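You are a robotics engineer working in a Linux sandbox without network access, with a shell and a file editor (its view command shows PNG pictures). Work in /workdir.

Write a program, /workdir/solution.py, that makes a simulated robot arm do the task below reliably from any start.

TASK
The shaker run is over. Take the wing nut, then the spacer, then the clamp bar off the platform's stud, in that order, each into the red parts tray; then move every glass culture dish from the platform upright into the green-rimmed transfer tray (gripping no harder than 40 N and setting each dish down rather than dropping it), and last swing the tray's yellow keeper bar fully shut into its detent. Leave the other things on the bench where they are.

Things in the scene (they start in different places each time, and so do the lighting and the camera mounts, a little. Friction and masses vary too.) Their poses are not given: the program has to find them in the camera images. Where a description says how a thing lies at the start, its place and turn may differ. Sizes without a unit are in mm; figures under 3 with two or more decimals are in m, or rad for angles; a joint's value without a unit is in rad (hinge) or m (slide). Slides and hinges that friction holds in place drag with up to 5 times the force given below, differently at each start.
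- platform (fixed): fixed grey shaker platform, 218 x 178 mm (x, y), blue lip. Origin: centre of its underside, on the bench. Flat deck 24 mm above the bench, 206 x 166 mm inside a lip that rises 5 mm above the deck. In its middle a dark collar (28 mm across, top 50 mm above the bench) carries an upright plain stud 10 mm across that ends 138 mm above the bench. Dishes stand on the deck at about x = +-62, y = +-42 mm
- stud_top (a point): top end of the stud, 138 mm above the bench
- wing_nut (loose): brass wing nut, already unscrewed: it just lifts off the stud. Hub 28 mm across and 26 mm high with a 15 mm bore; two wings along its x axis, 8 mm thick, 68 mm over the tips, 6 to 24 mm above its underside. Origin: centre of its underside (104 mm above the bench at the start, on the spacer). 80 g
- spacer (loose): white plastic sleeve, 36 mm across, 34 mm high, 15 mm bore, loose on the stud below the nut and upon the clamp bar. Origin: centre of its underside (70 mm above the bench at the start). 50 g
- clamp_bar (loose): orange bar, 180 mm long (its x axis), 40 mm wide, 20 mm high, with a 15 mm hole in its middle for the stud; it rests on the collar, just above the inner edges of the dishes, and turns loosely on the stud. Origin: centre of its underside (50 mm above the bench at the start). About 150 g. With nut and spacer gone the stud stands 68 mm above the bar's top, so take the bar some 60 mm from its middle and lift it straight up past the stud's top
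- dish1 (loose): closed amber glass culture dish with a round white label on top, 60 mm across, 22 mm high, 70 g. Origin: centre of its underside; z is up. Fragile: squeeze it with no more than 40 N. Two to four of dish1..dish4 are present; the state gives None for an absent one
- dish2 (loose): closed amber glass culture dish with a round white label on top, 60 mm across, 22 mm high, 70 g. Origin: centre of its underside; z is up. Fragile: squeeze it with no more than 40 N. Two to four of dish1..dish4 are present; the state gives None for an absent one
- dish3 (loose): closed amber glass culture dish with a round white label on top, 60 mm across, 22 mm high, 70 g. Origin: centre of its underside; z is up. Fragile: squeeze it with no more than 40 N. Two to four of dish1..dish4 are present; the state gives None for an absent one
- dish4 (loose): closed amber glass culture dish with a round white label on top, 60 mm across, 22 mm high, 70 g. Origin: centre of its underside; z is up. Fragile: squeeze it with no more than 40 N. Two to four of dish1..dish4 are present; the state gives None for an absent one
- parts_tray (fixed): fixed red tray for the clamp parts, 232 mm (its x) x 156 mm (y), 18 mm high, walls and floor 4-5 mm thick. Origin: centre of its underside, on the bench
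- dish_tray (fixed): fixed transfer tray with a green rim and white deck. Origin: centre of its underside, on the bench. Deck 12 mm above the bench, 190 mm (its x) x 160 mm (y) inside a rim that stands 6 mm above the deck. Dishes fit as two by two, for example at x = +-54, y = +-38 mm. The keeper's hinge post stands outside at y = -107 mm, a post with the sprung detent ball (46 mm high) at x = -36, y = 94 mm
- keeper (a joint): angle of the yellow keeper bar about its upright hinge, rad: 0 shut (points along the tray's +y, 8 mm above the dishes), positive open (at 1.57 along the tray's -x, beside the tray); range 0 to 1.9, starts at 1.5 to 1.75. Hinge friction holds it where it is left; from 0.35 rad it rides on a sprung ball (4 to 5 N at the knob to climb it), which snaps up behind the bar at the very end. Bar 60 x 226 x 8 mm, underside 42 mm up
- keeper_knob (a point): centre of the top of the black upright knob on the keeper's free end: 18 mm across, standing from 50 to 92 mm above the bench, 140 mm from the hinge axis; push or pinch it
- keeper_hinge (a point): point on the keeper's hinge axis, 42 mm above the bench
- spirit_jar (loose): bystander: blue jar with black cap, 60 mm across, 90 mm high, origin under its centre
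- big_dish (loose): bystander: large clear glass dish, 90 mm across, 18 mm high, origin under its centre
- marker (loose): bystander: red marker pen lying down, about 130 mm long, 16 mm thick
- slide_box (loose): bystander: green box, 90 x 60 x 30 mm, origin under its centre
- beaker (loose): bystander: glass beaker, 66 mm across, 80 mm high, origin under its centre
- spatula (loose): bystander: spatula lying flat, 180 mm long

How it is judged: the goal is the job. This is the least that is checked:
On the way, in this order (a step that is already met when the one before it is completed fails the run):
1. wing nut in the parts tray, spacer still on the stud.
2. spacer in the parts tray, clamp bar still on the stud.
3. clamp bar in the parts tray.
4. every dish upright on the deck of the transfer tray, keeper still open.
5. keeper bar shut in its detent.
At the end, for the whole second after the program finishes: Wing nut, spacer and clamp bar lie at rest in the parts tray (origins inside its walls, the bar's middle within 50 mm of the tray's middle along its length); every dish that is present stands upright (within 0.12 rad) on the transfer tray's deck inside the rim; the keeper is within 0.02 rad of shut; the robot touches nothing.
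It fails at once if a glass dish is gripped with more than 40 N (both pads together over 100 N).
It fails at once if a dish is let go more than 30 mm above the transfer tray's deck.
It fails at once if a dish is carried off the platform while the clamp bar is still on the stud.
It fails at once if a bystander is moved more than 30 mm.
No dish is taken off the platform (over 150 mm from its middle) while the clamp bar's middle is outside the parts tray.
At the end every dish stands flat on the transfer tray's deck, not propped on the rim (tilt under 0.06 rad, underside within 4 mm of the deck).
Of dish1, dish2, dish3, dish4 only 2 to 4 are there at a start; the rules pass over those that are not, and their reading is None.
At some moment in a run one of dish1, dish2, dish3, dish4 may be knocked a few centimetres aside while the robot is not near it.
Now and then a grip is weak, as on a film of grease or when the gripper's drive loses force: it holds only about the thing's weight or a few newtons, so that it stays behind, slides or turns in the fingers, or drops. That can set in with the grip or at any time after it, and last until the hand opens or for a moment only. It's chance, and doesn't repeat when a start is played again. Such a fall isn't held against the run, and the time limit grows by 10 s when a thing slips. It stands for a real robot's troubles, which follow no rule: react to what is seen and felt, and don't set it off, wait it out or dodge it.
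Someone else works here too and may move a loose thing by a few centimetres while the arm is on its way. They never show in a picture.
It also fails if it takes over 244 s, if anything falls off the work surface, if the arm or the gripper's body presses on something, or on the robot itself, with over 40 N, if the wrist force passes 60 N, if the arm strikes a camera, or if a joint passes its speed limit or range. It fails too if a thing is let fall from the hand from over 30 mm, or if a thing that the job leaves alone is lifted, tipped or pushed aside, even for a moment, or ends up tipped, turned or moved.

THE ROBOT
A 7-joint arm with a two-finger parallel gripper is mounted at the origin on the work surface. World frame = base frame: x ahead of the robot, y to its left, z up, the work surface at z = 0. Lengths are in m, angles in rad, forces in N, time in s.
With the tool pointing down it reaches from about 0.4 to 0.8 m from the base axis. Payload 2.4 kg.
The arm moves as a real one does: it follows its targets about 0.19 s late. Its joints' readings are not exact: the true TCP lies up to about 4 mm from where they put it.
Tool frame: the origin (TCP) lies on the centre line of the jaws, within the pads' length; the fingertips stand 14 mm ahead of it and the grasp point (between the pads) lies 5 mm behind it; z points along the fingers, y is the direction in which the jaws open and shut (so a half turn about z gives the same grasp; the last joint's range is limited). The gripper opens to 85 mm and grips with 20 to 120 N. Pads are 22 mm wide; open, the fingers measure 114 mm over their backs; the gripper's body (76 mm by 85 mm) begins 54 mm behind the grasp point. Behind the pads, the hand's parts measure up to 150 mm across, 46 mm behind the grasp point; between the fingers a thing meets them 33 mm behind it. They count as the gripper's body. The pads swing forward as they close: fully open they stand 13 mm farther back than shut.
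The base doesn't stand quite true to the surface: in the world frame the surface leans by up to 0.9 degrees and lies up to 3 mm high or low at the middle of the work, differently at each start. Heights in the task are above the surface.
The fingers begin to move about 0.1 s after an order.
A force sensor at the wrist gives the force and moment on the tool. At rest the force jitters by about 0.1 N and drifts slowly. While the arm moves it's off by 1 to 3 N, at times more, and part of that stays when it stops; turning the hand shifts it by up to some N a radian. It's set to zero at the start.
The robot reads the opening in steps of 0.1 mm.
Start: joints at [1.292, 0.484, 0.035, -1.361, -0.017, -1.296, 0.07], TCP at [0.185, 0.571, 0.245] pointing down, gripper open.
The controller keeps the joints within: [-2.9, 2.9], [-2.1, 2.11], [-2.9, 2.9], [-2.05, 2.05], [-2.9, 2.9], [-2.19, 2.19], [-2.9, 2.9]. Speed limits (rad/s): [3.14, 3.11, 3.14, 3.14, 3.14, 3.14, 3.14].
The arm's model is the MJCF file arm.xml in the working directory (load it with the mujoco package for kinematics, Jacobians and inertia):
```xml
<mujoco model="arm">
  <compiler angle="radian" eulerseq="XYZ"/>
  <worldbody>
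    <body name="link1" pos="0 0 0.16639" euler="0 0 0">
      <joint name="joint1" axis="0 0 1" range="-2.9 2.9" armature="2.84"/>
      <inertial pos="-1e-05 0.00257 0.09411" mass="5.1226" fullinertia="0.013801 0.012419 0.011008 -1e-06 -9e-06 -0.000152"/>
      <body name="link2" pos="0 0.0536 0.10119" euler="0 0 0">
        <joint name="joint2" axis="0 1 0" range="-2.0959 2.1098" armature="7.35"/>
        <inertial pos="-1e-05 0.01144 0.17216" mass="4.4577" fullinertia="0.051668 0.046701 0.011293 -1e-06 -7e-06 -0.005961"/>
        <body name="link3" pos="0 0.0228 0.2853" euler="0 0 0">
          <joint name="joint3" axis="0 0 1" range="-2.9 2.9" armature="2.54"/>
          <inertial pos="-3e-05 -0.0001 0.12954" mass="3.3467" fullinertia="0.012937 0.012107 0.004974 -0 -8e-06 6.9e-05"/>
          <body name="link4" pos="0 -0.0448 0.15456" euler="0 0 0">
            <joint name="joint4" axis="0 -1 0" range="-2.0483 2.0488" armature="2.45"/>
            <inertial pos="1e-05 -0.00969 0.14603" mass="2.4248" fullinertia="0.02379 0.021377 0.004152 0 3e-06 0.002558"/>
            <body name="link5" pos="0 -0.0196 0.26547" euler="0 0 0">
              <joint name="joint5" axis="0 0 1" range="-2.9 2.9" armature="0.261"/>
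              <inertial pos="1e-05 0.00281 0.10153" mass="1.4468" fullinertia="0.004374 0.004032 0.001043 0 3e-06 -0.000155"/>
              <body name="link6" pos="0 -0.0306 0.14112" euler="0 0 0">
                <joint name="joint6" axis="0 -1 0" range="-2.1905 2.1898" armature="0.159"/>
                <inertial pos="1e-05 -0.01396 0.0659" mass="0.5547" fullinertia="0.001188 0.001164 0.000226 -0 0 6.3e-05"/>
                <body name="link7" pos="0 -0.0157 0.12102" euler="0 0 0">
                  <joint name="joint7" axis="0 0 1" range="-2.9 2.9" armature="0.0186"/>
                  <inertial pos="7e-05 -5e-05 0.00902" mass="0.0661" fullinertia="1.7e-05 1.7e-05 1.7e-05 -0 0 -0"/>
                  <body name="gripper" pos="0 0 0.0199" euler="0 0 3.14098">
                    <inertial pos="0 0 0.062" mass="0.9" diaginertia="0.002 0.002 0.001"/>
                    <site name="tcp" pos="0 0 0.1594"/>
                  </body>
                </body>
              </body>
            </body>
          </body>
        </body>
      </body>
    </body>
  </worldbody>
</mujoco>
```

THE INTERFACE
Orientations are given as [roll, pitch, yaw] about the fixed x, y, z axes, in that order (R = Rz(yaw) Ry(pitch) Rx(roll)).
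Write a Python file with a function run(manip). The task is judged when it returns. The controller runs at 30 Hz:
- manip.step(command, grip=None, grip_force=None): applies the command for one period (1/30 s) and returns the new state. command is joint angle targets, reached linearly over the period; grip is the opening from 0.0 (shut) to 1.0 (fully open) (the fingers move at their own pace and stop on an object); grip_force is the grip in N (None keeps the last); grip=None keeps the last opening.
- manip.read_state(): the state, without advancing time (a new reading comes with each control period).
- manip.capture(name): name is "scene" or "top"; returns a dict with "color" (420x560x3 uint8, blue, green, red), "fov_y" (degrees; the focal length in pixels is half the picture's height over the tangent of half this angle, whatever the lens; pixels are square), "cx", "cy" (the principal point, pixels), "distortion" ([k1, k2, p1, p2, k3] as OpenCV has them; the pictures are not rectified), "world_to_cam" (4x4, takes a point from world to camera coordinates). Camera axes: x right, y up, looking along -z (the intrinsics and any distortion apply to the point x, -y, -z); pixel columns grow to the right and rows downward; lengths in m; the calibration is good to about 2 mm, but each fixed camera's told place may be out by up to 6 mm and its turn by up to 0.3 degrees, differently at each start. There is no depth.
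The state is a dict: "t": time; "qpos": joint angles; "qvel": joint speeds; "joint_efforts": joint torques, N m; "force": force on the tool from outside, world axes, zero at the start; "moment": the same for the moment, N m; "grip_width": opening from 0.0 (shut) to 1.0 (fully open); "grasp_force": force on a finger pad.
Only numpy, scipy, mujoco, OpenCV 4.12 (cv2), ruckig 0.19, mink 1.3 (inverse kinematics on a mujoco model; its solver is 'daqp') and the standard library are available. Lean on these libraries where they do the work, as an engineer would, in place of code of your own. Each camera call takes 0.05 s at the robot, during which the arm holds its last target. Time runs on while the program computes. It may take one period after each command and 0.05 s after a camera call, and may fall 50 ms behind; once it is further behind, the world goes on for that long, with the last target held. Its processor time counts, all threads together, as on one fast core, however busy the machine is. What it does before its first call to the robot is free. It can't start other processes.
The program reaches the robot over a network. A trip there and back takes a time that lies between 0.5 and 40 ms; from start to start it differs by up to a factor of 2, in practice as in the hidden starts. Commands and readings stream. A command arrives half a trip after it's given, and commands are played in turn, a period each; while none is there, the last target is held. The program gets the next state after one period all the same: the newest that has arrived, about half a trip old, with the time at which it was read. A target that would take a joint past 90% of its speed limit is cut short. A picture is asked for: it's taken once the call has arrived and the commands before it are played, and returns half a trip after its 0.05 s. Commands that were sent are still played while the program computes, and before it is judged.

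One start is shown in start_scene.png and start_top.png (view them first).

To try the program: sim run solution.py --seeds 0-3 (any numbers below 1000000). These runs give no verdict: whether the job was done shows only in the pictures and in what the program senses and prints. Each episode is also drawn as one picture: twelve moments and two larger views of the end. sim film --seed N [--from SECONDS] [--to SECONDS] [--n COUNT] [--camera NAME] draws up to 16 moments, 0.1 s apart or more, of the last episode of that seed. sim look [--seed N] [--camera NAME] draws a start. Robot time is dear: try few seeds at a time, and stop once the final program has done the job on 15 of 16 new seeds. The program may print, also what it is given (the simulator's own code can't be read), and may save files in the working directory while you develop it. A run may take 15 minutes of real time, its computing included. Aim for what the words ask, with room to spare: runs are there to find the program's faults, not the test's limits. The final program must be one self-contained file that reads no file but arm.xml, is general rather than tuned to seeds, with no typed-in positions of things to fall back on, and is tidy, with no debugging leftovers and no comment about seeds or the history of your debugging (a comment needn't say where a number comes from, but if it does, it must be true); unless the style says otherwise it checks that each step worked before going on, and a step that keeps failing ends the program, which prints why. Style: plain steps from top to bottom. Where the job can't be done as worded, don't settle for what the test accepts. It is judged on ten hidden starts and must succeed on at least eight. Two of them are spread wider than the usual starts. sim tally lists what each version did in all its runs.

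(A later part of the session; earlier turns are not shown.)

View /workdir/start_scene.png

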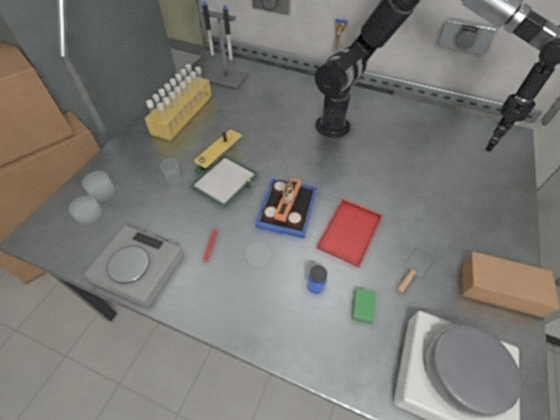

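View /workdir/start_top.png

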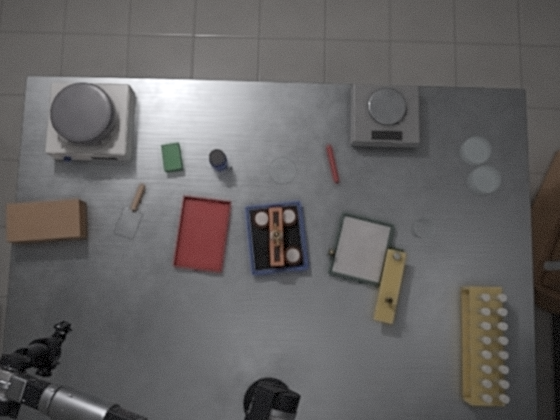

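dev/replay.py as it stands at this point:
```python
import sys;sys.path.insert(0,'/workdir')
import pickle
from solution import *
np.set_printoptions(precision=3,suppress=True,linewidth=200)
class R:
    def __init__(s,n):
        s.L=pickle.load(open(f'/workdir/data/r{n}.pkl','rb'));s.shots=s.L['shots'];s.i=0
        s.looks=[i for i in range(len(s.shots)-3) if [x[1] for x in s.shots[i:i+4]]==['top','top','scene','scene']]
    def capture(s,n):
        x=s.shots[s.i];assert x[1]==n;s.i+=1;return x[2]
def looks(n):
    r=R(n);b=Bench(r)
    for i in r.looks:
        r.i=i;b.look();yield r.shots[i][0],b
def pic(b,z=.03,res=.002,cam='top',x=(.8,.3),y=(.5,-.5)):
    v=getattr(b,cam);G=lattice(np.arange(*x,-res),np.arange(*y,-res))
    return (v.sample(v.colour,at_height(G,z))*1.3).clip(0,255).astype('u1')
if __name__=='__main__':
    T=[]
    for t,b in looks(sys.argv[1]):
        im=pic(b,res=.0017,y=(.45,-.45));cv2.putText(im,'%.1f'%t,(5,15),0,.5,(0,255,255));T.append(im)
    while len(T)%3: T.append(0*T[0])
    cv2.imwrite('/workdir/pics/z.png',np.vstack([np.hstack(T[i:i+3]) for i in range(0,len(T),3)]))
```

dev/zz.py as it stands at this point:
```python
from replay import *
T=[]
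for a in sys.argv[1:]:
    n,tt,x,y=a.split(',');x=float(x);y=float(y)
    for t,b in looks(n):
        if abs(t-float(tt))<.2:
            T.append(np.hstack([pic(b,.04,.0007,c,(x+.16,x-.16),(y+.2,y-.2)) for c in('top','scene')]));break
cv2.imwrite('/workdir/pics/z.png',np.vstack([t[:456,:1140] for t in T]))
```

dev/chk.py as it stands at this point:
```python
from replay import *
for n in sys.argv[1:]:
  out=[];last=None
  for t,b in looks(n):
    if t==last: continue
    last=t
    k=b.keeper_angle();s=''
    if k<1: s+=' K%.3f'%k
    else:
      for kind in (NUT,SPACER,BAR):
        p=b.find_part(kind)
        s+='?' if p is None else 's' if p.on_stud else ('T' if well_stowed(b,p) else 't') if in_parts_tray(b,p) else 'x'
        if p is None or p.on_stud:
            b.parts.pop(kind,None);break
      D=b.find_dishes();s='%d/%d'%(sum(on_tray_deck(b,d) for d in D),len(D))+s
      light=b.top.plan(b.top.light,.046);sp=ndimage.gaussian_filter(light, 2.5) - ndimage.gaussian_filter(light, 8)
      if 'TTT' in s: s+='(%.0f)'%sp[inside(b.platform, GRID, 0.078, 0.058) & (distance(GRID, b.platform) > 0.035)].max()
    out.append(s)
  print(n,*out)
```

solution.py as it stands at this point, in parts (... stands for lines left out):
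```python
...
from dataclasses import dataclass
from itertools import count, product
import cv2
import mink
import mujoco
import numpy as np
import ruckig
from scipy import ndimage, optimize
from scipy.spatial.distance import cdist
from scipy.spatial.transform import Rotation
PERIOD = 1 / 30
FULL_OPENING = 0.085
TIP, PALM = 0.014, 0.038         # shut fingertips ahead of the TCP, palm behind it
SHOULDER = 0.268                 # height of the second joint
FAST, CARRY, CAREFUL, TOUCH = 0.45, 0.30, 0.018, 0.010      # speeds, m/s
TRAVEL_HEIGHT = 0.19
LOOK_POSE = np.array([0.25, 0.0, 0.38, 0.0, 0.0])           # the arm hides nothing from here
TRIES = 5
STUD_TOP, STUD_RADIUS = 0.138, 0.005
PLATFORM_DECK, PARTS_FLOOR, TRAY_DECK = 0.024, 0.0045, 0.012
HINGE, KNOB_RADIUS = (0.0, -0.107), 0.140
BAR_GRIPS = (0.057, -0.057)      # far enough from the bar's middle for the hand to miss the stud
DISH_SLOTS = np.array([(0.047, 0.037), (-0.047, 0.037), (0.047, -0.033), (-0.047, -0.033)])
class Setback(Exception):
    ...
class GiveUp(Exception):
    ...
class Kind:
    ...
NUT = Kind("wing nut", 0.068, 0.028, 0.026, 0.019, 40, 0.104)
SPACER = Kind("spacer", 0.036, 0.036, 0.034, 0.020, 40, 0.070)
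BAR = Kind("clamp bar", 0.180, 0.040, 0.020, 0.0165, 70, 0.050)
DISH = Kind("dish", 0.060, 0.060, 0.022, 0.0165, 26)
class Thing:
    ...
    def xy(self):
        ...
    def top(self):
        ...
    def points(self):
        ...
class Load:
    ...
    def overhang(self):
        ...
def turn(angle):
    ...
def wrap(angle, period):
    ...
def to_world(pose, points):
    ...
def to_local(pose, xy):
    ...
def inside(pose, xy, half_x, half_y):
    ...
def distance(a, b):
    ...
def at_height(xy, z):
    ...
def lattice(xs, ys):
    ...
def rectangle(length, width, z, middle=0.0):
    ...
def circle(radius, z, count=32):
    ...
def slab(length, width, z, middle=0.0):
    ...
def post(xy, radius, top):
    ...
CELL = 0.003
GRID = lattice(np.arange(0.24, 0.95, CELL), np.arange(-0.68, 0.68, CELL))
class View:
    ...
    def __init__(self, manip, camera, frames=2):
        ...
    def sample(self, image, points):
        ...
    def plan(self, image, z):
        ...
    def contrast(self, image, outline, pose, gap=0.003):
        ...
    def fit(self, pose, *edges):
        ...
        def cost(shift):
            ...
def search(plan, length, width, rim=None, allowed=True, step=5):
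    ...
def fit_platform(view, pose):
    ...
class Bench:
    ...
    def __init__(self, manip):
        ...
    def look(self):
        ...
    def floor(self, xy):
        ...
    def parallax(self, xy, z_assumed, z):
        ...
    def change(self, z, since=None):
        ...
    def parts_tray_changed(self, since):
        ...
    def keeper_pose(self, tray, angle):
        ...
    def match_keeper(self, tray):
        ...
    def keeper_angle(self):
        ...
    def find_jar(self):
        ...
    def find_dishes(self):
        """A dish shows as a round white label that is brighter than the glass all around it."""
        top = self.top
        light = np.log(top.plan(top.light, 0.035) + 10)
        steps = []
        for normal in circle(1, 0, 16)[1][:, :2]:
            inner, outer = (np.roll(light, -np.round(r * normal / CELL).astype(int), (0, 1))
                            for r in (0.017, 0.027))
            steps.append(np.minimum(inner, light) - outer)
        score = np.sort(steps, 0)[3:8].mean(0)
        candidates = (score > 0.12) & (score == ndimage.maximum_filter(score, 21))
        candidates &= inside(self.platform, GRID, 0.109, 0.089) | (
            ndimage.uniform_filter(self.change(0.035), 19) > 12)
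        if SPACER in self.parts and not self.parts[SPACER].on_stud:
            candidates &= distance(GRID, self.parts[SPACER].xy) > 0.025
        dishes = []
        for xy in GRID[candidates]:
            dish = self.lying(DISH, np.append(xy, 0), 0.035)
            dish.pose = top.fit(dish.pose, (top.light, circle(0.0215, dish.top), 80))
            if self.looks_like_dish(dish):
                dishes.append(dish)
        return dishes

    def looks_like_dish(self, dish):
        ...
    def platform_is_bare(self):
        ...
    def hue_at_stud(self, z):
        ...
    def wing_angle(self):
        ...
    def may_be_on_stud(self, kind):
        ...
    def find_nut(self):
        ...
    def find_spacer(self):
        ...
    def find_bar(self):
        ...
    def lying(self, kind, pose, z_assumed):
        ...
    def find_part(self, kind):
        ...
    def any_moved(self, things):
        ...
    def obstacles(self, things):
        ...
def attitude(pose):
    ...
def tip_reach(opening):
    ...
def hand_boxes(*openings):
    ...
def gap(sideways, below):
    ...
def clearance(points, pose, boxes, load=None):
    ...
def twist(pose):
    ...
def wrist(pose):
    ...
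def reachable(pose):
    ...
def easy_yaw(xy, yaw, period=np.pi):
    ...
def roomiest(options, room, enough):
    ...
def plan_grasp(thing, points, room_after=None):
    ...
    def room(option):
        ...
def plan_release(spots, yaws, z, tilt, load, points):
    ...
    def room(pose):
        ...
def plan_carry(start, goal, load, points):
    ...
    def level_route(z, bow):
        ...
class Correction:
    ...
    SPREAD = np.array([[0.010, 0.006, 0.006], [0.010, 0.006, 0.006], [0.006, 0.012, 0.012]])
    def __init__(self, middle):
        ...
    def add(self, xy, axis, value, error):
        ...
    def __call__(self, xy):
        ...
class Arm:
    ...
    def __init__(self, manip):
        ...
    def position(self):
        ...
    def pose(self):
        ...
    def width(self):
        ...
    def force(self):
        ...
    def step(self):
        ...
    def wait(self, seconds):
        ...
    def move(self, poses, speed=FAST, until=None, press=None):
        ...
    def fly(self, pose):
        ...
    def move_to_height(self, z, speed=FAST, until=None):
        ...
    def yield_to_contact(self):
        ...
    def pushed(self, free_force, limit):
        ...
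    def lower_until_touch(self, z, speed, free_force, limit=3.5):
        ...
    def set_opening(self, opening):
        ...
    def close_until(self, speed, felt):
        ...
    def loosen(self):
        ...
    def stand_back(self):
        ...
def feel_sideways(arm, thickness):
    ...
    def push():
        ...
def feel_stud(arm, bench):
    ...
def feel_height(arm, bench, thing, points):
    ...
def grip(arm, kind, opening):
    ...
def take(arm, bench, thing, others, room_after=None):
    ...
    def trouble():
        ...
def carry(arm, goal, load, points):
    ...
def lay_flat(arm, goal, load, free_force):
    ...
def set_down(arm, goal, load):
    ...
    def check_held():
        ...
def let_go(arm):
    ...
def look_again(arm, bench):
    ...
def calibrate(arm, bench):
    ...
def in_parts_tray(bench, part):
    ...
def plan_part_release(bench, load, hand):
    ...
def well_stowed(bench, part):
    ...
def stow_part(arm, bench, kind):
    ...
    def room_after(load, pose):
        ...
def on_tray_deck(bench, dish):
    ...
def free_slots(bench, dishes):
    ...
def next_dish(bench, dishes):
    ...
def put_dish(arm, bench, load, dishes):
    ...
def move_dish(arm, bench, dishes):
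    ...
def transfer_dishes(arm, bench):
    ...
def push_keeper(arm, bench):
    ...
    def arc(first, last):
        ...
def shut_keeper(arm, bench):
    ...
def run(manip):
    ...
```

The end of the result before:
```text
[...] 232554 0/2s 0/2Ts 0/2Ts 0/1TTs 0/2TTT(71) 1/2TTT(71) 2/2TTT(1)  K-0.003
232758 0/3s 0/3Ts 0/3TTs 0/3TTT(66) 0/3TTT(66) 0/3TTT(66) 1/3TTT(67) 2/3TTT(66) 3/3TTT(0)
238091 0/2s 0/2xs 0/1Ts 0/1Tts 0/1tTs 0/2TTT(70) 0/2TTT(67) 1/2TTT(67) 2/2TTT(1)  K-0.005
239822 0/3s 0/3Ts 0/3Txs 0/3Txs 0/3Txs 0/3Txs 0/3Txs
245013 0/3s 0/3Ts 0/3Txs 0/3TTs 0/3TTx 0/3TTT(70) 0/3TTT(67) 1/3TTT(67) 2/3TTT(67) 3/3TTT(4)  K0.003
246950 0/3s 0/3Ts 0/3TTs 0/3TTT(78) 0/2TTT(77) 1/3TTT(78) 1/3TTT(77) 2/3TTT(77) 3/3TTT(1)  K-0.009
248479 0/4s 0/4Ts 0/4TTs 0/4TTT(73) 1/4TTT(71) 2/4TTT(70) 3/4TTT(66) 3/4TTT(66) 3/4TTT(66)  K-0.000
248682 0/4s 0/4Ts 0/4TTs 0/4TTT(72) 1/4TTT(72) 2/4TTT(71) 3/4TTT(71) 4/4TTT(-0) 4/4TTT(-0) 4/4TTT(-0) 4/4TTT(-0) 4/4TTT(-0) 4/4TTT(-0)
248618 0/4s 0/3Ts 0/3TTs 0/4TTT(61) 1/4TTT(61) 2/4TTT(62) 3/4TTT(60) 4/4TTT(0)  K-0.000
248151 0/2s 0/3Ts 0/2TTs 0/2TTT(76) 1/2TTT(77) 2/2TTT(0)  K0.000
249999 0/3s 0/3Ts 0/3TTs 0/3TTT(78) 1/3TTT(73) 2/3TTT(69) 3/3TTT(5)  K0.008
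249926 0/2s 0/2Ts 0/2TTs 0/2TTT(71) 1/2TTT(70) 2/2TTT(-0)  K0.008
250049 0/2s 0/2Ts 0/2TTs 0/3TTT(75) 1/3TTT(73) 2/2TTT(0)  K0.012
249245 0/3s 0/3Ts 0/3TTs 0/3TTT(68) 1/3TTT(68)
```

```bash
cd /workdir; python - <<'E'
import sys;sys.path.insert(0,'/workdir/dev')
from replay import *
old=Bench.looks_like_dish
def f(s,d):
    rings = to_world(d.pose, [circle(r, d.top)[0] for r in (0.002, 0.013, 0.0215, 0.0265)])
    m,l,e,g=s.top.sample(s.top.light,rings)+1;_,lr,_,gr=s.top.sample(s.top.red,rings)
    r=old(s,d)
    if P: print('  ',r,d.pose[:2],to_local(s.platform,d.xy),d.z,np.array([m.mean(),np.median(l),np.median(lr),*np.quantile(g/l,[.5,.6,.75]),np.std(e/l),np.median(e/l)]))
    return r
Bench.looks_like_dish=f
for n,T in (('246950',101),('250049',83),('248151',40)):
    P=0
    for t,b in looks(n):
        P=0
        for k in (NUT,SPACER,BAR):
            p=b.find_part(k)
            if not p or p.on_stud: b.parts.pop(k,None);break
        if abs(t-T)<1.5: print(n,t,{k.name:v.pose for k,v in b.parts.items()});P=1;b.find_dishes();break
E
python dev/zz.py 250049,82.6,.52,.3 248151,40.2,.52,.2 2>&1 | tail -1
```

```text
246950 100.875 {'wing nut': array([0.543, 0.064, 0.   ]), 'spacer': array([ 0.594, -0.02 ,  0.   ]), 'clamp bar': array([ 0.545,  0.005, -0.103])}
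   True [0.432 0.341] [-0.062  0.043] 0.024 [174.859 180.401  -0.      0.325   0.328   0.331   0.027   0.656]
   True [0.543 0.287] [0.061 0.04 ] 0.024 [174.487 180.033   0.001   0.32    0.324   0.326   0.023   0.643]
   False [0.625 0.069] [ 0.226 -0.126] 0.0045 [ 41.072 158.451   0.059   0.418   0.443   0.451   0.048   0.534]
250049 82.5083 {'wing nut': array([0.54 , 0.139, 0.   ]), 'spacer': array([0.618, 0.163, 0.   ]), 'clamp bar': array([0.569, 0.083, 0.146])}
   True [0.507 0.373] [0.001 0.009] 0.024 [53.209 44.448  0.007  0.501  0.559  0.983  0.267  0.703]
   True [0.541 0.427] [0.058 0.039] 0.024 [159.948 165.744   0.033   0.253   0.262   0.288   0.027   0.619]
   True [0.582 0.37 ] [ 0.065 -0.03 ] 0.024 [162.546 169.789   0.032   0.261   0.267   0.277   0.032   0.621]
248151 40.3917 {'wing nut': array([0.345, 0.409, 0.   ])}
   True [ 0.482 -0.097] [-0.066 -0.045] 0.024 [175.715 181.093   0.021   0.334   0.337   0.344   0.024   0.655]
   True [ 0.563 -0.071] [0.006 0.001] 0.024 [110.382 156.805   0.067   0.591   0.654   0.715   0.142   0.729]
   True [ 0.614 -0.14 ] [ 0.072 -0.053] 0.024 [152.894 153.561   0.029   0.402   0.411   0.428   0.064   0.655]
```

```bash
cd /workdir; python - <<'E'
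exec(open('dev/ed.py').read())
rep('''        if SPACER in self.parts and not''','''        candidates &= (distance(GRID, self.platform) > 0.033) & (light > np.median(light) - 0.6)
        if SPACER in self.parts and not''')
save()
E
python dev/chk.py 229223 231104 230925 230800 230850 232554 232758 238091 245013 248479 248682 248618 248151 249999 249926 250049 249245 | sed 's/([-0-9]*)//g'; cat solution.py
```

```text
229223 0/3s 0/3Ts 0/3TTs 0/3TTT 1/3TTT 2/3TTT 3/3TTT  K0.005
231104 0/4s 0/3Ts 0/3TTs 0/4TTT 1/4TTT 2/4TTT 3/4TTT 4/4TTT 4/4TTT
230925 0/3s 0/3Ts 0/3TTs 0/3TTT 1/3TTT 2/3TTT 3/3TTT  K0.002
230800 0/2s 0/1Ts 0/1Ts 0/1TTs 0/2TTT 1/2TTT 2/2TTT  K-0.005
230850 0/3s 0/3Ts 0/3TTs 0/3TTT 1/3TTT 2/3TTT 3/3TTT  K-0.008
232554 0/2s 0/2Ts 0/2Ts 0/1TTs 0/2TTT 1/2TTT 2/2TTT  K-0.003
232758 0/3s 0/3Ts 0/3TTs 0/3TTT 0/3TTT 0/3TTT 1/3TTT 2/3TTT 3/3TTT
238091 0/2s 0/2xs 0/1Ts 0/1Tts 0/1tTs 0/2TTT 0/2TTT 1/2TTT 2/2TTT  K-0.005
245013 0/3s 0/3Ts 0/3Txs 0/3TTs 0/3TTx 0/3TTT 0/3TTT 1/3TTT 2/3TTT 3/3TTT  K0.003
248479 0/4s 0/4Ts 0/4TTs 0/4TTT 1/4TTT 2/4TTT 3/4TTT 3/4TTT 3/4TTT  K-0.000
248682 0/4s 0/4Ts 0/4TTs 0/4TTT 1/4TTT 2/4TTT 3/4TTT 4/4TTT 4/4TTT 4/4TTT 4/4TTT 4/4TTT 4/4TTT
248618 0/4s 0/3Ts 0/3TTs 0/4TTT 1/4TTT 2/4TTT 3/4TTT 4/4TTT  K-0.000
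248151 0/2s 0/2Ts 0/2TTs 0/2TTT 1/2TTT 2/2TTT  K0.000
249999 0/3s 0/3Ts 0/3TTs 0/3TTT 1/3TTT 2/3TTT 3/3TTT  K0.008
249926 0/2s 0/2Ts 0/2TTs 0/2TTT 1/2TTT 2/2TTT  K0.008
250049 0/2s 0/2Ts 0/2TTs 0/2TTT 1/2TTT 2/2TTT  K0.012
249245 0/3s 0/3Ts 0/3TTs 0/3TTT 1/3TTT
"""Unclamp the shaker platform, move its dishes to the transfer tray and shut the keeper.

Things are found in the top camera's picture. The offset between that picture and the hand is
measured by feeling the stud. Every move of a thing starts with a new look and ends with a
set-down by touch; the next look checks it. The job itself is in run(), at the end.

Lengths are in m, heights are above the bench. A thing's pose is (x, y, yaw). A hand pose is
(x, y, z, yaw, tilt): the jaws open across the yaw direction and tilt is about the jaws' axis.
"""
from dataclasses import dataclass
from itertools import count, product

import cv2
import mink
import mujoco
import numpy as np
import ruckig
from scipy import ndimage, optimize
from scipy.spatial.distance import cdist
from scipy.spatial.transform import Rotation

PERIOD = 1 / 30
FULL_OPENING = 0.085
TIP, PALM = 0.014, 0.038         # shut fingertips ahead of the TCP, palm behind it
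SHOULDER = 0.268                 # height of the second joint
FAST, CARRY, CAREFUL, TOUCH = 0.45, 0.30, 0.018, 0.010      # speeds, m/s
TRAVEL_HEIGHT = 0.19
LOOK_POSE = np.array([0.25, 0.0, 0.38, 0.0, 0.0])           # the arm hides nothing from here
TRIES = 5

STUD_TOP, STUD_RADIUS = 0.138, 0.005
PLATFORM_DECK, PARTS_FLOOR, TRAY_DECK = 0.024, 0.0045, 0.012
HINGE, KNOB_RADIUS = (0.0, -0.107), 0.140
BAR_GRIPS = (0.057, -0.057)      # far enough from the bar's middle for the hand to miss the stud
DISH_SLOTS = np.array([(0.047, 0.037), (-0.047, 0.037), (0.047, -0.033), (-0.047, -0.033)])


class Setback(Exception):
    """A step did not work; it may be tried again after a new look."""


class GiveUp(Exception):
    """The job cannot go on."""


@dataclass(frozen=True)
class Kind:
    name: str
    length: float
    width: float         # across the jaws
    height: float
    grip_height: float   # TCP above the underside
    force: float
    on_stud: float = 0   # height of the underside while on the stud


NUT = Kind("wing nut", 0.068, 0.028, 0.026, 0.019, 40, 0.104)
SPACER = Kind("spacer", 0.036, 0.036, 0.034, 0.020, 40, 0.070)
BAR = Kind("clamp bar", 0.180, 0.040, 0.020, 0.0165, 70, 0.050)
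DISH = Kind("dish", 0.060, 0.060, 0.022, 0.0165, 26)


@dataclass(eq=False)
class Thing:
    kind: Kind
    pose: np.ndarray
    z: float             # height of the underside
    on_stud: bool = False

    @property
    def xy(self):
        return self.pose[:2]

    @property
    def top(self):
        return self.z + self.kind.height

    def points(self):
        """Points on its top."""
        kind = self.kind
        points = [circle(r * kind.width / 2, self.top)[0] for r in (0.3, 0.65, 1)]
        if kind.length > kind.width:
            points.append(slab(kind.length, kind.width if kind is BAR else 0.008, self.top))
        return to_world(self.pose, np.vstack(points))


@dataclass
class Load:
    """How a thing sits in the hand."""
    kind: Kind
    offset: float        # its middle, along the hand's x
    drop: float          # its underside, below the TCP

    @property
    def overhang(self):
        """How far its end would hang down if it turned in the fingers."""
        return self.kind.length / 2 + abs(self.offset)


# ---------------------------------------------------------------- plane geometry

def turn(angle):
    c, s = np.cos(angle), np.sin(angle)
    return np.array([[c, -s], [s, c]])


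def wrap(angle, period):
    return (angle + period / 2) % period - period / 2


def to_world(pose, points):
    out = np.array(points, float)
    out[..., :2] = out[..., :2] @ turn(pose[2]).T + pose[:2]
    return out


def to_local(pose, xy):
    return (np.asarray(xy)[..., :2] - pose[:2]) @ turn(pose[2])


def inside(pose, xy, half_x, half_y):
    return (np.abs(to_local(pose, xy)) < (half_x, half_y)).all(-1)


def distance(a, b):
    return np.linalg.norm(np.asarray(a)[..., :2] - np.asarray(b)[..., :2], axis=-1)


def at_height(xy, z):
    xy = np.asarray(xy, float)[..., :2]
    return np.concatenate([xy, np.full(xy.shape[:-1] + (1,), z)], -1)


def lattice(xs, ys):
    return np.stack(np.meshgrid(xs, ys, indexing="ij"), -1)


def rectangle(length, width, z, middle=0.0):
    """Points on a level rectangle's outline, and their outward normals."""
    points, normals = [], []
    for side in (-1, 1):
        for x in np.linspace(0.002 - length / 2, length / 2 - 0.002, int(length / 0.004)):
            points.append((middle + x, side * width / 2, z))
            normals.append((0, side, 0))
        for y in np.linspace(0.002 - width / 2, width / 2 - 0.002, int(width / 0.004)):
            points.append((middle + side * length / 2, y, z))
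            normals.append((side, 0, 0))
    return np.array(points), np.array(normals, float)


def circle(radius, z, count=32):
    """Points on a level circle, and their outward normals."""
    angles = np.arange(count) * 2 * np.pi / count
    normals = np.stack([np.cos(angles), np.sin(angles), 0 * angles], 1)
    return normals * radius + (0, 0, z), normals


def slab(length, width, z, middle=0.0):
    """Points that fill a level rectangle."""
    xs = middle + np.linspace(-length / 2, length / 2, int(length / 0.006) + 2)
    ys = np.linspace(-width / 2, width / 2, int(width / 0.006) + 2)
    return at_height(lattice(xs, ys), z).reshape(-1, 3)


def post(xy, radius, top):
    """Points on an upright cylinder."""
    rings = [circle(radius, z, 8 + int(radius / 0.002))[0] for z in np.arange(top, 0.02, -0.012)]
    return np.vstack(rings) + (*xy[:2], 0)


# ---------------------------------------------------------------- pictures

CELL = 0.003
GRID = lattice(np.arange(0.24, 0.95, CELL), np.arange(-0.68, 0.68, CELL))


class View:
    """One camera's picture, white-balanced on the grey bench and sampled at world points."""

    def __init__(self, manip, camera, frames=2):
        shots = [manip.capture(camera) for _ in range(frames)]
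        shot = shots[0]
        self.world_to_cam = np.asarray(shot["world_to_cam"])
        self.distortion = shot["distortion"]
        self.centre = np.array([shot["cx"], shot["cy"]])
        self.focal = shot["color"].shape[0] / 2 / np.tan(np.radians(shot["fov_y"]) / 2)
        colour = np.mean([s["color"] for s in shots], 0, dtype=np.float32)
        bench = self.sample(colour, at_height(GRID[::4, ::4], 0)).reshape(-1, 3) + 1
        self.colour = colour / np.median(bench / bench.mean(1, keepdims=True), 0)
        b, g, r = cv2.split(self.colour)
        self.light = 0.114 * b + 0.587 * g + 0.299 * r
        # Colour differences place edges; divided by the brightness they ignore shadows.
        self.r_g, self.g_b = r - g, g - b
        brightness = cv2.GaussianBlur(self.light, (0, 0), 1.2) + 10
        self.red, self.yellow = self.r_g / brightness, self.g_b / brightness

    def sample(self, image, points):
        cam = points @ self.world_to_cam[:3, :3].T + self.world_to_cam[:3, 3]
        ideal = cam[..., :2] / cam[..., 2:] * (-1, 1)
        r2 = (ideal ** 2).sum(-1, keepdims=True)
        k1, k2, _, _, k3 = self.distortion
        pixels = self.centre + self.focal * ideal * (1 + r2 * (k1 + r2 * (k2 + r2 * k3)))
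        rows = pixels.astype(np.float32).reshape(-1, pixels.shape[-2], 2)
        values = cv2.remap(image, rows, None, cv2.INTER_LINEAR, borderMode=cv2.BORDER_REPLICATE)
        return values.reshape(pixels.shape[:-1] + image.shape[2:])

    def plan(self, image, z):
        """The image as seen from straight above at height z, on GRID."""
        return self.sample(image, at_height(GRID, z))

    def contrast(self, image, outline, pose, gap=0.003):
        """Just inside an outline minus just outside it, point by point."""
        points, normals = outline
        pair = np.stack([points - gap * normals, points + gap * normals])
        inner, outer = self.sample(image, to_world(pose, pair))
        return inner - outer

    def fit(self, pose, *edges):
        """The nearby pose that best lays outlines on edges, each (image, outline, step size)."""
        unit = np.array([0.001, 0.001, 0.01])

        def cost(shift):
            return -sum(np.tanh(self.contrast(image, outline, pose + shift * unit) / step).mean()
                        for image, outline, step in edges)

        options = dict(initial_simplex=np.vstack([np.zeros(3), 2 * np.eye(3)]),
                       xatol=0.1, fatol=1e-3, maxfev=150)
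        best = optimize.minimize(cost, np.zeros(3), method="Nelder-Mead", options=options)
        return pose + best.x * unit


def search(plan, length, width, rim=None, allowed=True, step=5):
    """Pose and score of the rectangle (or only its rim) that stands out most in a plan."""
    reach = int((np.hypot(length, width) / 2 + 0.02) / CELL)
    cells = lattice(*[np.arange(-reach, reach + 1) * CELL] * 2)
    best = None, -np.inf
    for yaw in np.radians(np.arange(-90, 90, step)):
        beyond = (np.abs(cells @ turn(yaw)) - (length / 2, width / 2)).max(-1)
        on = beyond < 0 if rim is None else np.abs(beyond) < rim
        off = ~on & (np.abs(beyond) < 0.018)
        score = cv2.filter2D(plan, -1, np.float32(on / on.sum() - off / off.sum())) * allowed
        cell = np.unravel_index(score.argmax(), score.shape)
        if score[cell] > best[1]:
            best = np.append(GRID[cell], yaw), score[cell]
    return best


def fit_platform(view, pose):
    """Fit the dark mat's edge and the blue lip's outside, at the sizes they show in pictures."""
    return view.fit(pose, (view.light, rectangle(0.194, 0.153, 0.025), -60),
                    (view.g_b, rectangle(0.226, 0.186, 0.020), -40))


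class Bench:
    """What the cameras show: the fixtures, found once, and loose things, found at each look."""

    def __init__(self, manip):
        self.manip = manip
        self.parts = {}                  # where each clamp part was last seen
        self.look()
        top = self.first = self.top

        pose, score = search(top.plan(np.clip(-top.yellow, 0, 0.2), 0.027), 0.214, 0.174, rim=0.006)
        if score < 0.04:
            raise GiveUp("the platform is not in the picture")
        self.platform = fit_platform(top, pose)

        pose, score = search(top.plan(np.clip(top.red, 0, 0.4), 0.015), 0.232, 0.156)
        if score < 0.12:
            raise GiveUp("the parts tray is not in the picture")
        self.parts_tray = top.fit(pose, (top.r_g, rectangle(0.232, 0.156, 0.012), 80))

        green = np.clip(np.minimum(-top.red, 0.02 + 3 * top.yellow), 0, 0.06)
        pose, score = search(top.plan(green, 0.018), 0.198, 0.168, rim=0.005,
                             allowed=distance(GRID, self.platform) > 0.15)
        if score < 0.005:
            raise GiveUp("the transfer tray is not in the picture")
        self.dish_tray = top.fit(pose, (top.light, rectangle(0.183, 0.152, 0.015), 80))
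        # The tray is the same after a half turn but for its keeper, which starts open.
        flipped = self.dish_tray + (0, 0, np.pi)
        self.dish_tray = max(self.dish_tray, flipped, key=lambda tray: self.match_keeper(tray)[1])
        self.keeper = self.keeper_angle()

        # The two cameras are out by different amounts; this lays the second one on the first.
        shifts = lattice(*[np.arange(-0.03, 0.031, 0.003)] * 2).reshape(-1, 2)
        lip = rectangle(0.212, 0.172, 0.027)[0]
        blue = self.scene.sample(-self.scene.yellow, to_world(self.platform, lip)
                                 + at_height(shifts, 0)[:, None]).mean(1)
        rough = self.platform + np.append(shifts[blue.argmax()], 0)
        self.scene_shift = (fit_platform(self.scene, rough) - self.platform)[:2]

        self.jar = self.find_jar()

    def look(self):
        self.top, self.scene = View(self.manip, "top"), View(self.manip, "scene")

    def floor(self, xy):
        """Height of the fixed surface at a place."""
        if inside(self.platform, xy, 0.109, 0.089):
            return PLATFORM_DECK
        if inside(self.parts_tray, xy, 0.116, 0.078):
            return PARTS_FLOOR
        return TRAY_DECK if inside(self.dish_tray, xy, 0.099, 0.084) else 0.0

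    def parallax(self, xy, z_assumed, z):
        """Where a point found at an assumed height is, given its true height."""
        camera = np.linalg.inv(self.top.world_to_cam)[:3, 3]
        return camera[:2] + (xy - camera[:2]) * (camera[2] - z) / (camera[2] - z_assumed)

    def change(self, z, since=None):
        """How much each cell of the plan differs from an earlier view, by default the first."""
        return np.abs(self.top.plan(self.top.colour - (since or self.first).colour, z)).max(-1)

    def parts_tray_changed(self, since):
        change = ndimage.uniform_filter(self.change(0.03, since), 5)
        return change[inside(self.parts_tray, GRID, 0.116, 0.078)].max() > 25

    def keeper_pose(self, tray, angle):
        return np.append(to_world(tray, HINGE), tray[2] + np.pi / 2 + angle)

    def match_keeper(self, tray):
        bar = rectangle(0.226, 0.060, 0.048, middle=0.094)
        angles = np.arange(-0.1, 2.0, 0.02)
        scores = [self.top.contrast(self.top.yellow, bar, self.keeper_pose(tray, a), 0.005).mean()
                  for a in angles]
        return angles[np.argmax(scores)], max(scores)

    def keeper_angle(self):
        angle, score = self.match_keeper(self.dish_tray)
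        if score < 0.05:
            raise GiveUp("the keeper is not in the picture")
        bar = rectangle(0.227, 0.061, 0.048, middle=0.094)
        pose = self.top.fit(self.keeper_pose(self.dish_tray, angle), (self.top.g_b, bar, 80))
        return pose[2] - self.dish_tray[2] - np.pi / 2

    def find_jar(self):
        """The jar is the one tall bystander that may stand beside the platform."""
        plan = self.top.plan(self.top.light, 0.09)
        cap = 1 - ndimage.uniform_filter(plan, 11) / (ndimage.uniform_filter(plan, 31) + 1)
        blue = ndimage.uniform_filter(self.top.plan(-self.top.yellow, 0.07), 21)
< truncated lines 358-897 >
...distance(points, thing.xy) < 0.024, 2]
    elif floor == PLATFORM_DECK:
        beneath = np.append(beneath, PLATFORM_DECK + DISH.height)    # it may hide a dish
    if beneath.max(initial=0) < floor + 0.007:
        return
    thing.z = min(beneath.max(), 0.070)
    pose = plan_grasp(thing, points)[0]
    arm.opening = 0
    arm.fly([*pose[:2], TRAVEL_HEIGHT, *pose[3:]])
    arm.move_to_height(thing.top + TIP + 0.035, 0.15)
    arm.lower_until_touch(assumed_top + TIP - 0.003, CAREFUL, arm.wait(0.35))
    thing.z = max(floor, arm.pose[2] - TIP - thing.kind.height - 0.002)
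    thing.pose[:2] = bench.parallax(thing.xy, assumed_top, thing.top)
    arm.move_to_height(TRAVEL_HEIGHT)


def grip(arm, kind, opening):
    """Close on a thing, and again if the grip feels weak. Returns the width held."""
    for _ in range(3):
        arm.grip_force = kind.force
        arm.close_until(0.04, lambda: arm.state["grasp_force"] > 3)
        arm.opening = 0
        arm.wait(0.4)
        held, firm = arm.width, arm.state["grasp_force"] > kind.force / 2
        if not (0.050 if kind is DISH else 0.015) < held < kind.width + 0.008:
            arm.set_opening(opening)
            raise Setback(f"the jaws shut to {held * 1000:.0f} mm on the {kind.name}")
        if firm:
            return held
        print(f"the grip on the {kind.name} is weak")
        arm.set_opening(opening)
    raise Setback(f"no firm grip on the {kind.name}")


def take(arm, bench, thing, others, room_after=None):
    """Grip a thing and lift it clear."""
    kind = thing.kind
    points = bench.obstacles(others)
    if not thing.on_stud:
        feel_height(arm, bench, thing, points)
    pose, opening, load = plan_grasp(thing, points, room_after)
    arm.opening = opening
    arm.fly([*pose[:2], TRAVEL_HEIGHT, *pose[3:]])
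    arm.wait(0.2)
    if not thing.on_stud and bench.any_moved(
            [t for t in [thing, *others] if distance(t.xy, pose) < 0.11]):
        raise Setback(f"something moved while the hand went for the {kind.name}")

    arm.move_to_height(thing.top + tip_reach(opening) + 0.007, 0.2)
    free_force = arm.wait(0.35)
    if arm.lower_until_touch(pose[2], CAREFUL, free_force):
        if arm.pose[2] > pose[2] + 0.003:
            raise Setback(f"the fingers landed on something by the {kind.name}")
        arm.move_to_height(arm.pose[2] + 0.003)
        load.drop = arm.pose[2] - thing.z
    held = grip(arm, kind, opening)

    def trouble():
        return (arm.width < held - 0.008 or arm.state["grasp_force"] < kind.force / 3
                or free_force[2] - arm.force[2] > 12)

    clear = STUD_TOP + 0.012 if thing.on_stud else thing.z + 0.035
    if arm.move_to_height(clear + load.drop, 0.07, trouble):
        arm.yield_to_contact()
        if arm.width > held / 2:
            arm.lower_until_touch(thing.z + load.drop, CAREFUL, free_force, limit=12)
        arm.set_opening(opening)
        raise Setback(f"the {kind.name} slipped or caught on the way up")
    return load


def carry(arm, goal, load, points):
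    """Bring the load above a release pose; if it bumps into something, go over the top."""
    route = plan_carry(arm.pose, goal, load, points)
    arm.move(route[0], CARRY)
    if arm.move(route, CARRY, arm.pushed(arm.force, 15)):
        arm.yield_to_contact()
        arm.move_to_height(TRAVEL_HEIGHT + 0.03, 0.1)
        arm.move([*goal[:2], TRAVEL_HEIGHT + 0.03, *goal[3:]], CARRY)


def lay_flat(arm, goal, load, free_force):
    """The load has turned or slid in the fingers and touches early: ease it down on its low end."""
    pivot = 0.010                        # the pads' contact, above the load's underside
    height = arm.pose[2] - goal[2] + pivot
    radius = max(np.hypot(load.overhang, pivot), height)
    angles = np.linspace(np.arcsin(height / radius), np.arcsin(pivot / radius), 20)
    towards_end = np.sign(load.offset) * turn(goal[3]) @ (1, 0)
    arc = np.tile(goal, (len(angles), 1))
    arc[:, :2] += radius * (1 - np.cos(angles))[:, None] * towards_end
    arc[:, 2] += radius * np.sin(angles) - pivot
    if distance(arc[0], arm.pose) > 0.005:
        arm.move_to_height(arc[0, 2] + 0.018, 0.1)
        arm.move(arc[0] + (0, 0, 0.018, 0, 0), 0.1)
        arm.lower_until_touch(arc[0, 2] - 0.002, CAREFUL, free_force)
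    arm.loosen()
    if not arm.move(arc[1:], CAREFUL, arm.pushed(free_force, 28), press=free_force[2] + 8):
        arm.lower_until_touch(goal[2] - 0.003, TOUCH, free_force, limit=14)
    arm.opening = 0
    arm.yield_to_contact()


def set_down(arm, goal, load):
    """Lower the load until it rests. Returns how far above the goal that is."""
    def check_held():
        if arm.width < 0.004:
            raise Setback(f"the {load.kind.name} slipped out of the hand")

    arm.move_to_height(min(arm.pose[2], goal[2] + max(0.028, 1.08 * load.overhang)), 0.15)
    free_force = arm.wait(0.35)
    check_held()
    # Nothing is felt if the grip is so weak that the fingers slide down past the resting load.
    touched = (load.kind is BAR and arm.lower_until_touch(goal[2] + 0.028, 1.3 * CAREFUL, free_force)
               or arm.lower_until_touch(goal[2] + 0.008, CAREFUL, free_force)
               or arm.lower_until_touch(goal[2] - 0.016, TOUCH, free_force))
    check_held()
    early = arm.pose[2] - goal[2]
    if early > 0.007:
        print(f"the {load.kind.name} touched {early * 1000:.0f} mm early")
        lay_flat(arm, goal, load, free_force)
    elif touched and early > -0.007:
        arm.correction.add(goal, 2, arm.target[2] - goal[2], 0.002)
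    return arm.pose[2] - goal[2]


def let_go(arm):
    arm.set_opening(min(arm.width + 0.014, FULL_OPENING))
    arm.move_to_height(arm.pose[2] + 0.025, 0.1)


def look_again(arm, bench):
    arm.stand_back()
    bench.look()


# ---------------------------------------------------------------- the steps of the job

def calibrate(arm, bench):
    for _ in range(3):
        try:
            return feel_stud(arm, bench)
        except Setback as setback:
            print(setback)
            look_again(arm, bench)
    raise GiveUp("could not feel where the stud is")


def in_parts_tray(bench, part):
    limits = (0.040, 0.060) if part.kind is BAR else (0.105, 0.067)
    return inside(bench.parts_tray, part.xy, *limits)


def plan_part_release(bench, load, hand):
    """Nut and spacer go along one side of the parts tray, which leaves the other for the bar."""
    tray, kind = bench.parts_tray, load.kind
    others = [part for part in bench.parts.values() if part.kind is not kind]
    if kind is BAR:
        spots = [(x, y) for y in (-0.026, 0.026, -0.032, 0.032, -0.016, 0.016, 0)
                 for x in (0, 0.008, -0.008)]
    else:
        side = -1 if others and to_local(tray, others[0].xy)[1] < 0 else 1
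        spots = [(x, side * y) for y in (0.045, 0.033)
                 for x in (-0.02, 0.062, -0.062, 0, 0.075, -0.075, 0.03)]
    yaws = sorted(tray[2] + np.arange(0, 4, 1 if kind is SPACER else 2) * np.pi / 2,
                  key=lambda yaw: abs(wrap(yaw - hand[3], 2 * np.pi)))
    return plan_release(to_world(tray, spots), yaws, PARTS_FLOOR, hand[4], load,
                        bench.obstacles(others))


def well_stowed(bench, part):
    """Wholly between the tray's walls and, if the bar is still to come, out of its way."""
    if not inside(bench.parts_tray, part.points(), 0.114, 0.076).all():
        return False
    return BAR in bench.parts or any(
        plan_part_release(bench, Load(BAR, offset, BAR.grip_height), LOOK_POSE)[1] > 0
        for offset in BAR_GRIPS)


def stow_part(arm, bench, kind):
    """Move one clamp part into the parts tray, from wherever it is."""
    def room_after(load, pose):
        goal, room = plan_part_release(bench, load, pose)
        # A part is set down by touch, so a tight place is poor but not ruled out.
        return -np.inf if goal is None else max(room + 0.005, room / 20)

    tidying = 0
    for attempt in count():
        part = bench.find_part(kind)
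        if part and in_parts_tray(bench, part):
            tidying += 1
            if well_stowed(bench, part) or tidying > 2:
                return
        if attempt == TRIES:
            raise GiveUp(f"could not get the {kind.name} into the parts tray")
        try:
            if not part:
                raise Setback(f"the {kind.name} is not in the picture")
            others = [p for p in bench.parts.values() if p is not part] + bench.find_dishes()
            if kind is not BAR and BAR not in bench.parts:
                others += filter(None, [bench.find_bar()])
            load = take(arm, bench, part, others, room_after)
            goal, _ = plan_part_release(bench, load, arm.pose)
            carry(arm, goal, load, bench.obstacles(others))
            set_down(arm, goal, load)
            let_go(arm)
        except Setback as setback:
            print(setback)
        look_again(arm, bench)


def on_tray_deck(bench, dish):
    return inside(bench.dish_tray, dish.xy, 0.0635, 0.0485)


def free_slots(bench, dishes):
    """Places on the transfer tray that these dishes leave free, the regular ones first."""
    slots = np.vstack([DISH_SLOTS + np.sign(DISH_SLOTS) * outwards
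                       for outwards in ((0, 0), (0, 0.005), (0.009, 0.005))])
    return [slot for slot in to_world(bench.dish_tray, slots)
            if all(distance(slot, dish.xy) > 0.064 for dish in dishes)]


def next_dish(bench, dishes):
    """The waiting dish nearest the tray or, if no place is free, the one that is most in the way."""
    slots = to_world(bench.dish_tray, DISH_SLOTS)
    waiting = [d for d in dishes if not on_tray_deck(bench, d)]
    if not waiting:
        raise Setback("not every dish can be made out in the picture")
    placed = [d for d in dishes if d not in waiting]
    for dish in (sorted(waiting, key=lambda d: distance(d.xy, bench.dish_tray))
                 + sorted(placed, key=lambda d: -distance(d.xy, slots).min())):
        if free_slots(bench, [d for d in dishes if d is not dish]):
            return dish
    raise Setback("no place is free on the transfer tray")


def put_dish(arm, bench, load, dishes):
    """Set the held dish down among the others. Returns its place, or None if that was taken."""
    tray = bench.dish_tray
    slots = free_slots(bench, dishes) or to_world(tray, DISH_SLOTS)
    points = bench.obstacles([*dishes, *bench.parts.values()])
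    # The jaws have most room along the tray's length.
    yaws = sorted(tray[2] + np.radians(np.arange(0, 360, 15)),
                  key=lambda yaw: (round(abs(np.cos(yaw - tray[2])), 2),
                                   abs(wrap(yaw - arm.pose[3], 2 * np.pi))))
    goal, _ = plan_release(slots, yaws, TRAY_DECK, arm.pose[4], load, points)
    if goal is None:
        raise GiveUp("no place on the transfer tray is within reach")
    carry(arm, goal, load, points)
    if bench.any_moved([d for d in dishes if distance(d.xy, goal) < 0.11]):
        return None
    return goal if set_down(arm, goal, load) < 0.016 else None


def move_dish(arm, bench, dishes):
    dish = next_dish(bench, dishes)
    dishes = [d for d in dishes if d is not dish]
    load = take(arm, bench, dish, [*dishes, *bench.parts.values()])
    for _ in range(3):
        goal = put_dish(arm, bench, load, dishes)
        if goal is not None:
            break
        print("the dish's place is no longer free")
        look_again(arm, bench)
        dishes = bench.find_dishes()
    else:
        raise GiveUp("found nowhere to set the dish down")
    let_go(arm)
    released_at = goal[:2] + arm.correction(goal)[:2]
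    look_again(arm, bench)
    # Where the picture shows the dish tells how hand and picture differ over this tray.
    for dish in bench.find_dishes():
        if distance(dish.xy, goal) < 0.008:
            for axis in (0, 1):
                arm.correction.add(goal, axis, released_at[axis] - dish.xy[axis], 0.0015)


def transfer_dishes(arm, bench):
    """Move dishes until all of them stand on the transfer tray's deck."""
    total = max(2, len(bench.find_dishes()))
    for attempt in count():
        dishes = bench.find_dishes()
        if (len(dishes) >= total and all(on_tray_deck(bench, d) for d in dishes)
                and bench.platform_is_bare()):
            return
        if attempt == total + TRIES:
            raise GiveUp("could not get every dish into the transfer tray")
        try:
            move_dish(arm, bench, dishes)
        except Setback as setback:
            print(setback)
            look_again(arm, bench)


def push_keeper(arm, bench):
    """Hold the knob loosely between the pads and swing it round until the bar meets its stop."""
    halfway = bench.keeper_pose(bench.dish_tray, bench.keeper / 2)
    flip = easy_yaw(halfway, halfway[2]) - halfway[2]
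    height = 0.078

    def arc(first, last):
        bars = [bench.keeper_pose(bench.dish_tray, a) for a in np.linspace(first, last, 30)]
        return np.array([[*to_world(b, (KNOB_RADIUS, 0)), height, b[2] + flip, tilt] for b in bars])

    # Leaning the hand towards the hinge lets the fingers come nearer to the base.
    for lean in (0, 0.15, 0.3, 0.45):
        tilt = -lean * np.cos(flip)
        if all(reachable(pose) for pose in arc(bench.keeper, 0)):
            break

    above = arc(bench.keeper, 0)[0]
    above[2] = TRAVEL_HEIGHT
    arm.opening, arm.grip_force = 0.040, 60
    arm.fly(above)
    arm.move_to_height(0.115, 0.2)
    if arm.lower_until_touch(height, 1.3 * CAREFUL, arm.wait(0.35)):
        raise Setback("the fingers landed on the keeper's knob")
    arm.set_opening(0.023)
    free_force = arm.wait(0.2)
    near = min(bench.keeper, 0.12)
    if not arm.move(arc(bench.keeper, near), 0.09, arm.pushed(free_force, 25)):
        arm.move(arc(near, -0.14), 0.022, arm.pushed(free_force, 17))
    arm.wait(0.2)
    arm.yield_to_contact()
    arm.set_opening(0.040)
    arm.move_to_height(0.12, 0.1)


def shut_keeper(arm, bench):
    for attempt in count():
        bench.keeper = bench.keeper_angle()
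        if bench.keeper < 0.02:
            return
        if attempt == 3:
            raise GiveUp(f"the keeper still stands at {bench.keeper:.3f} rad")
        try:
            push_keeper(arm, bench)
        except Setback as setback:
            print(setback)
        look_again(arm, bench)


def run(manip):
    try:
        arm = Arm(manip)
        arm.stand_back()
        bench = Bench(manip)
        calibrate(arm, bench)

        stow_part(arm, bench, NUT)
        stow_part(arm, bench, SPACER)
        stow_part(arm, bench, BAR)
        stowed = bench.top

        transfer_dishes(arm, bench)
        if bench.parts_tray_changed(since=stowed):       # a dish that fell may have hit a part
            for kind in (BAR, NUT, SPACER):
                stow_part(arm, bench, kind)

        shut_keeper(arm, bench)
        print("done")
    except GiveUp as reason:
        print(f"stopped: {reason}")
```

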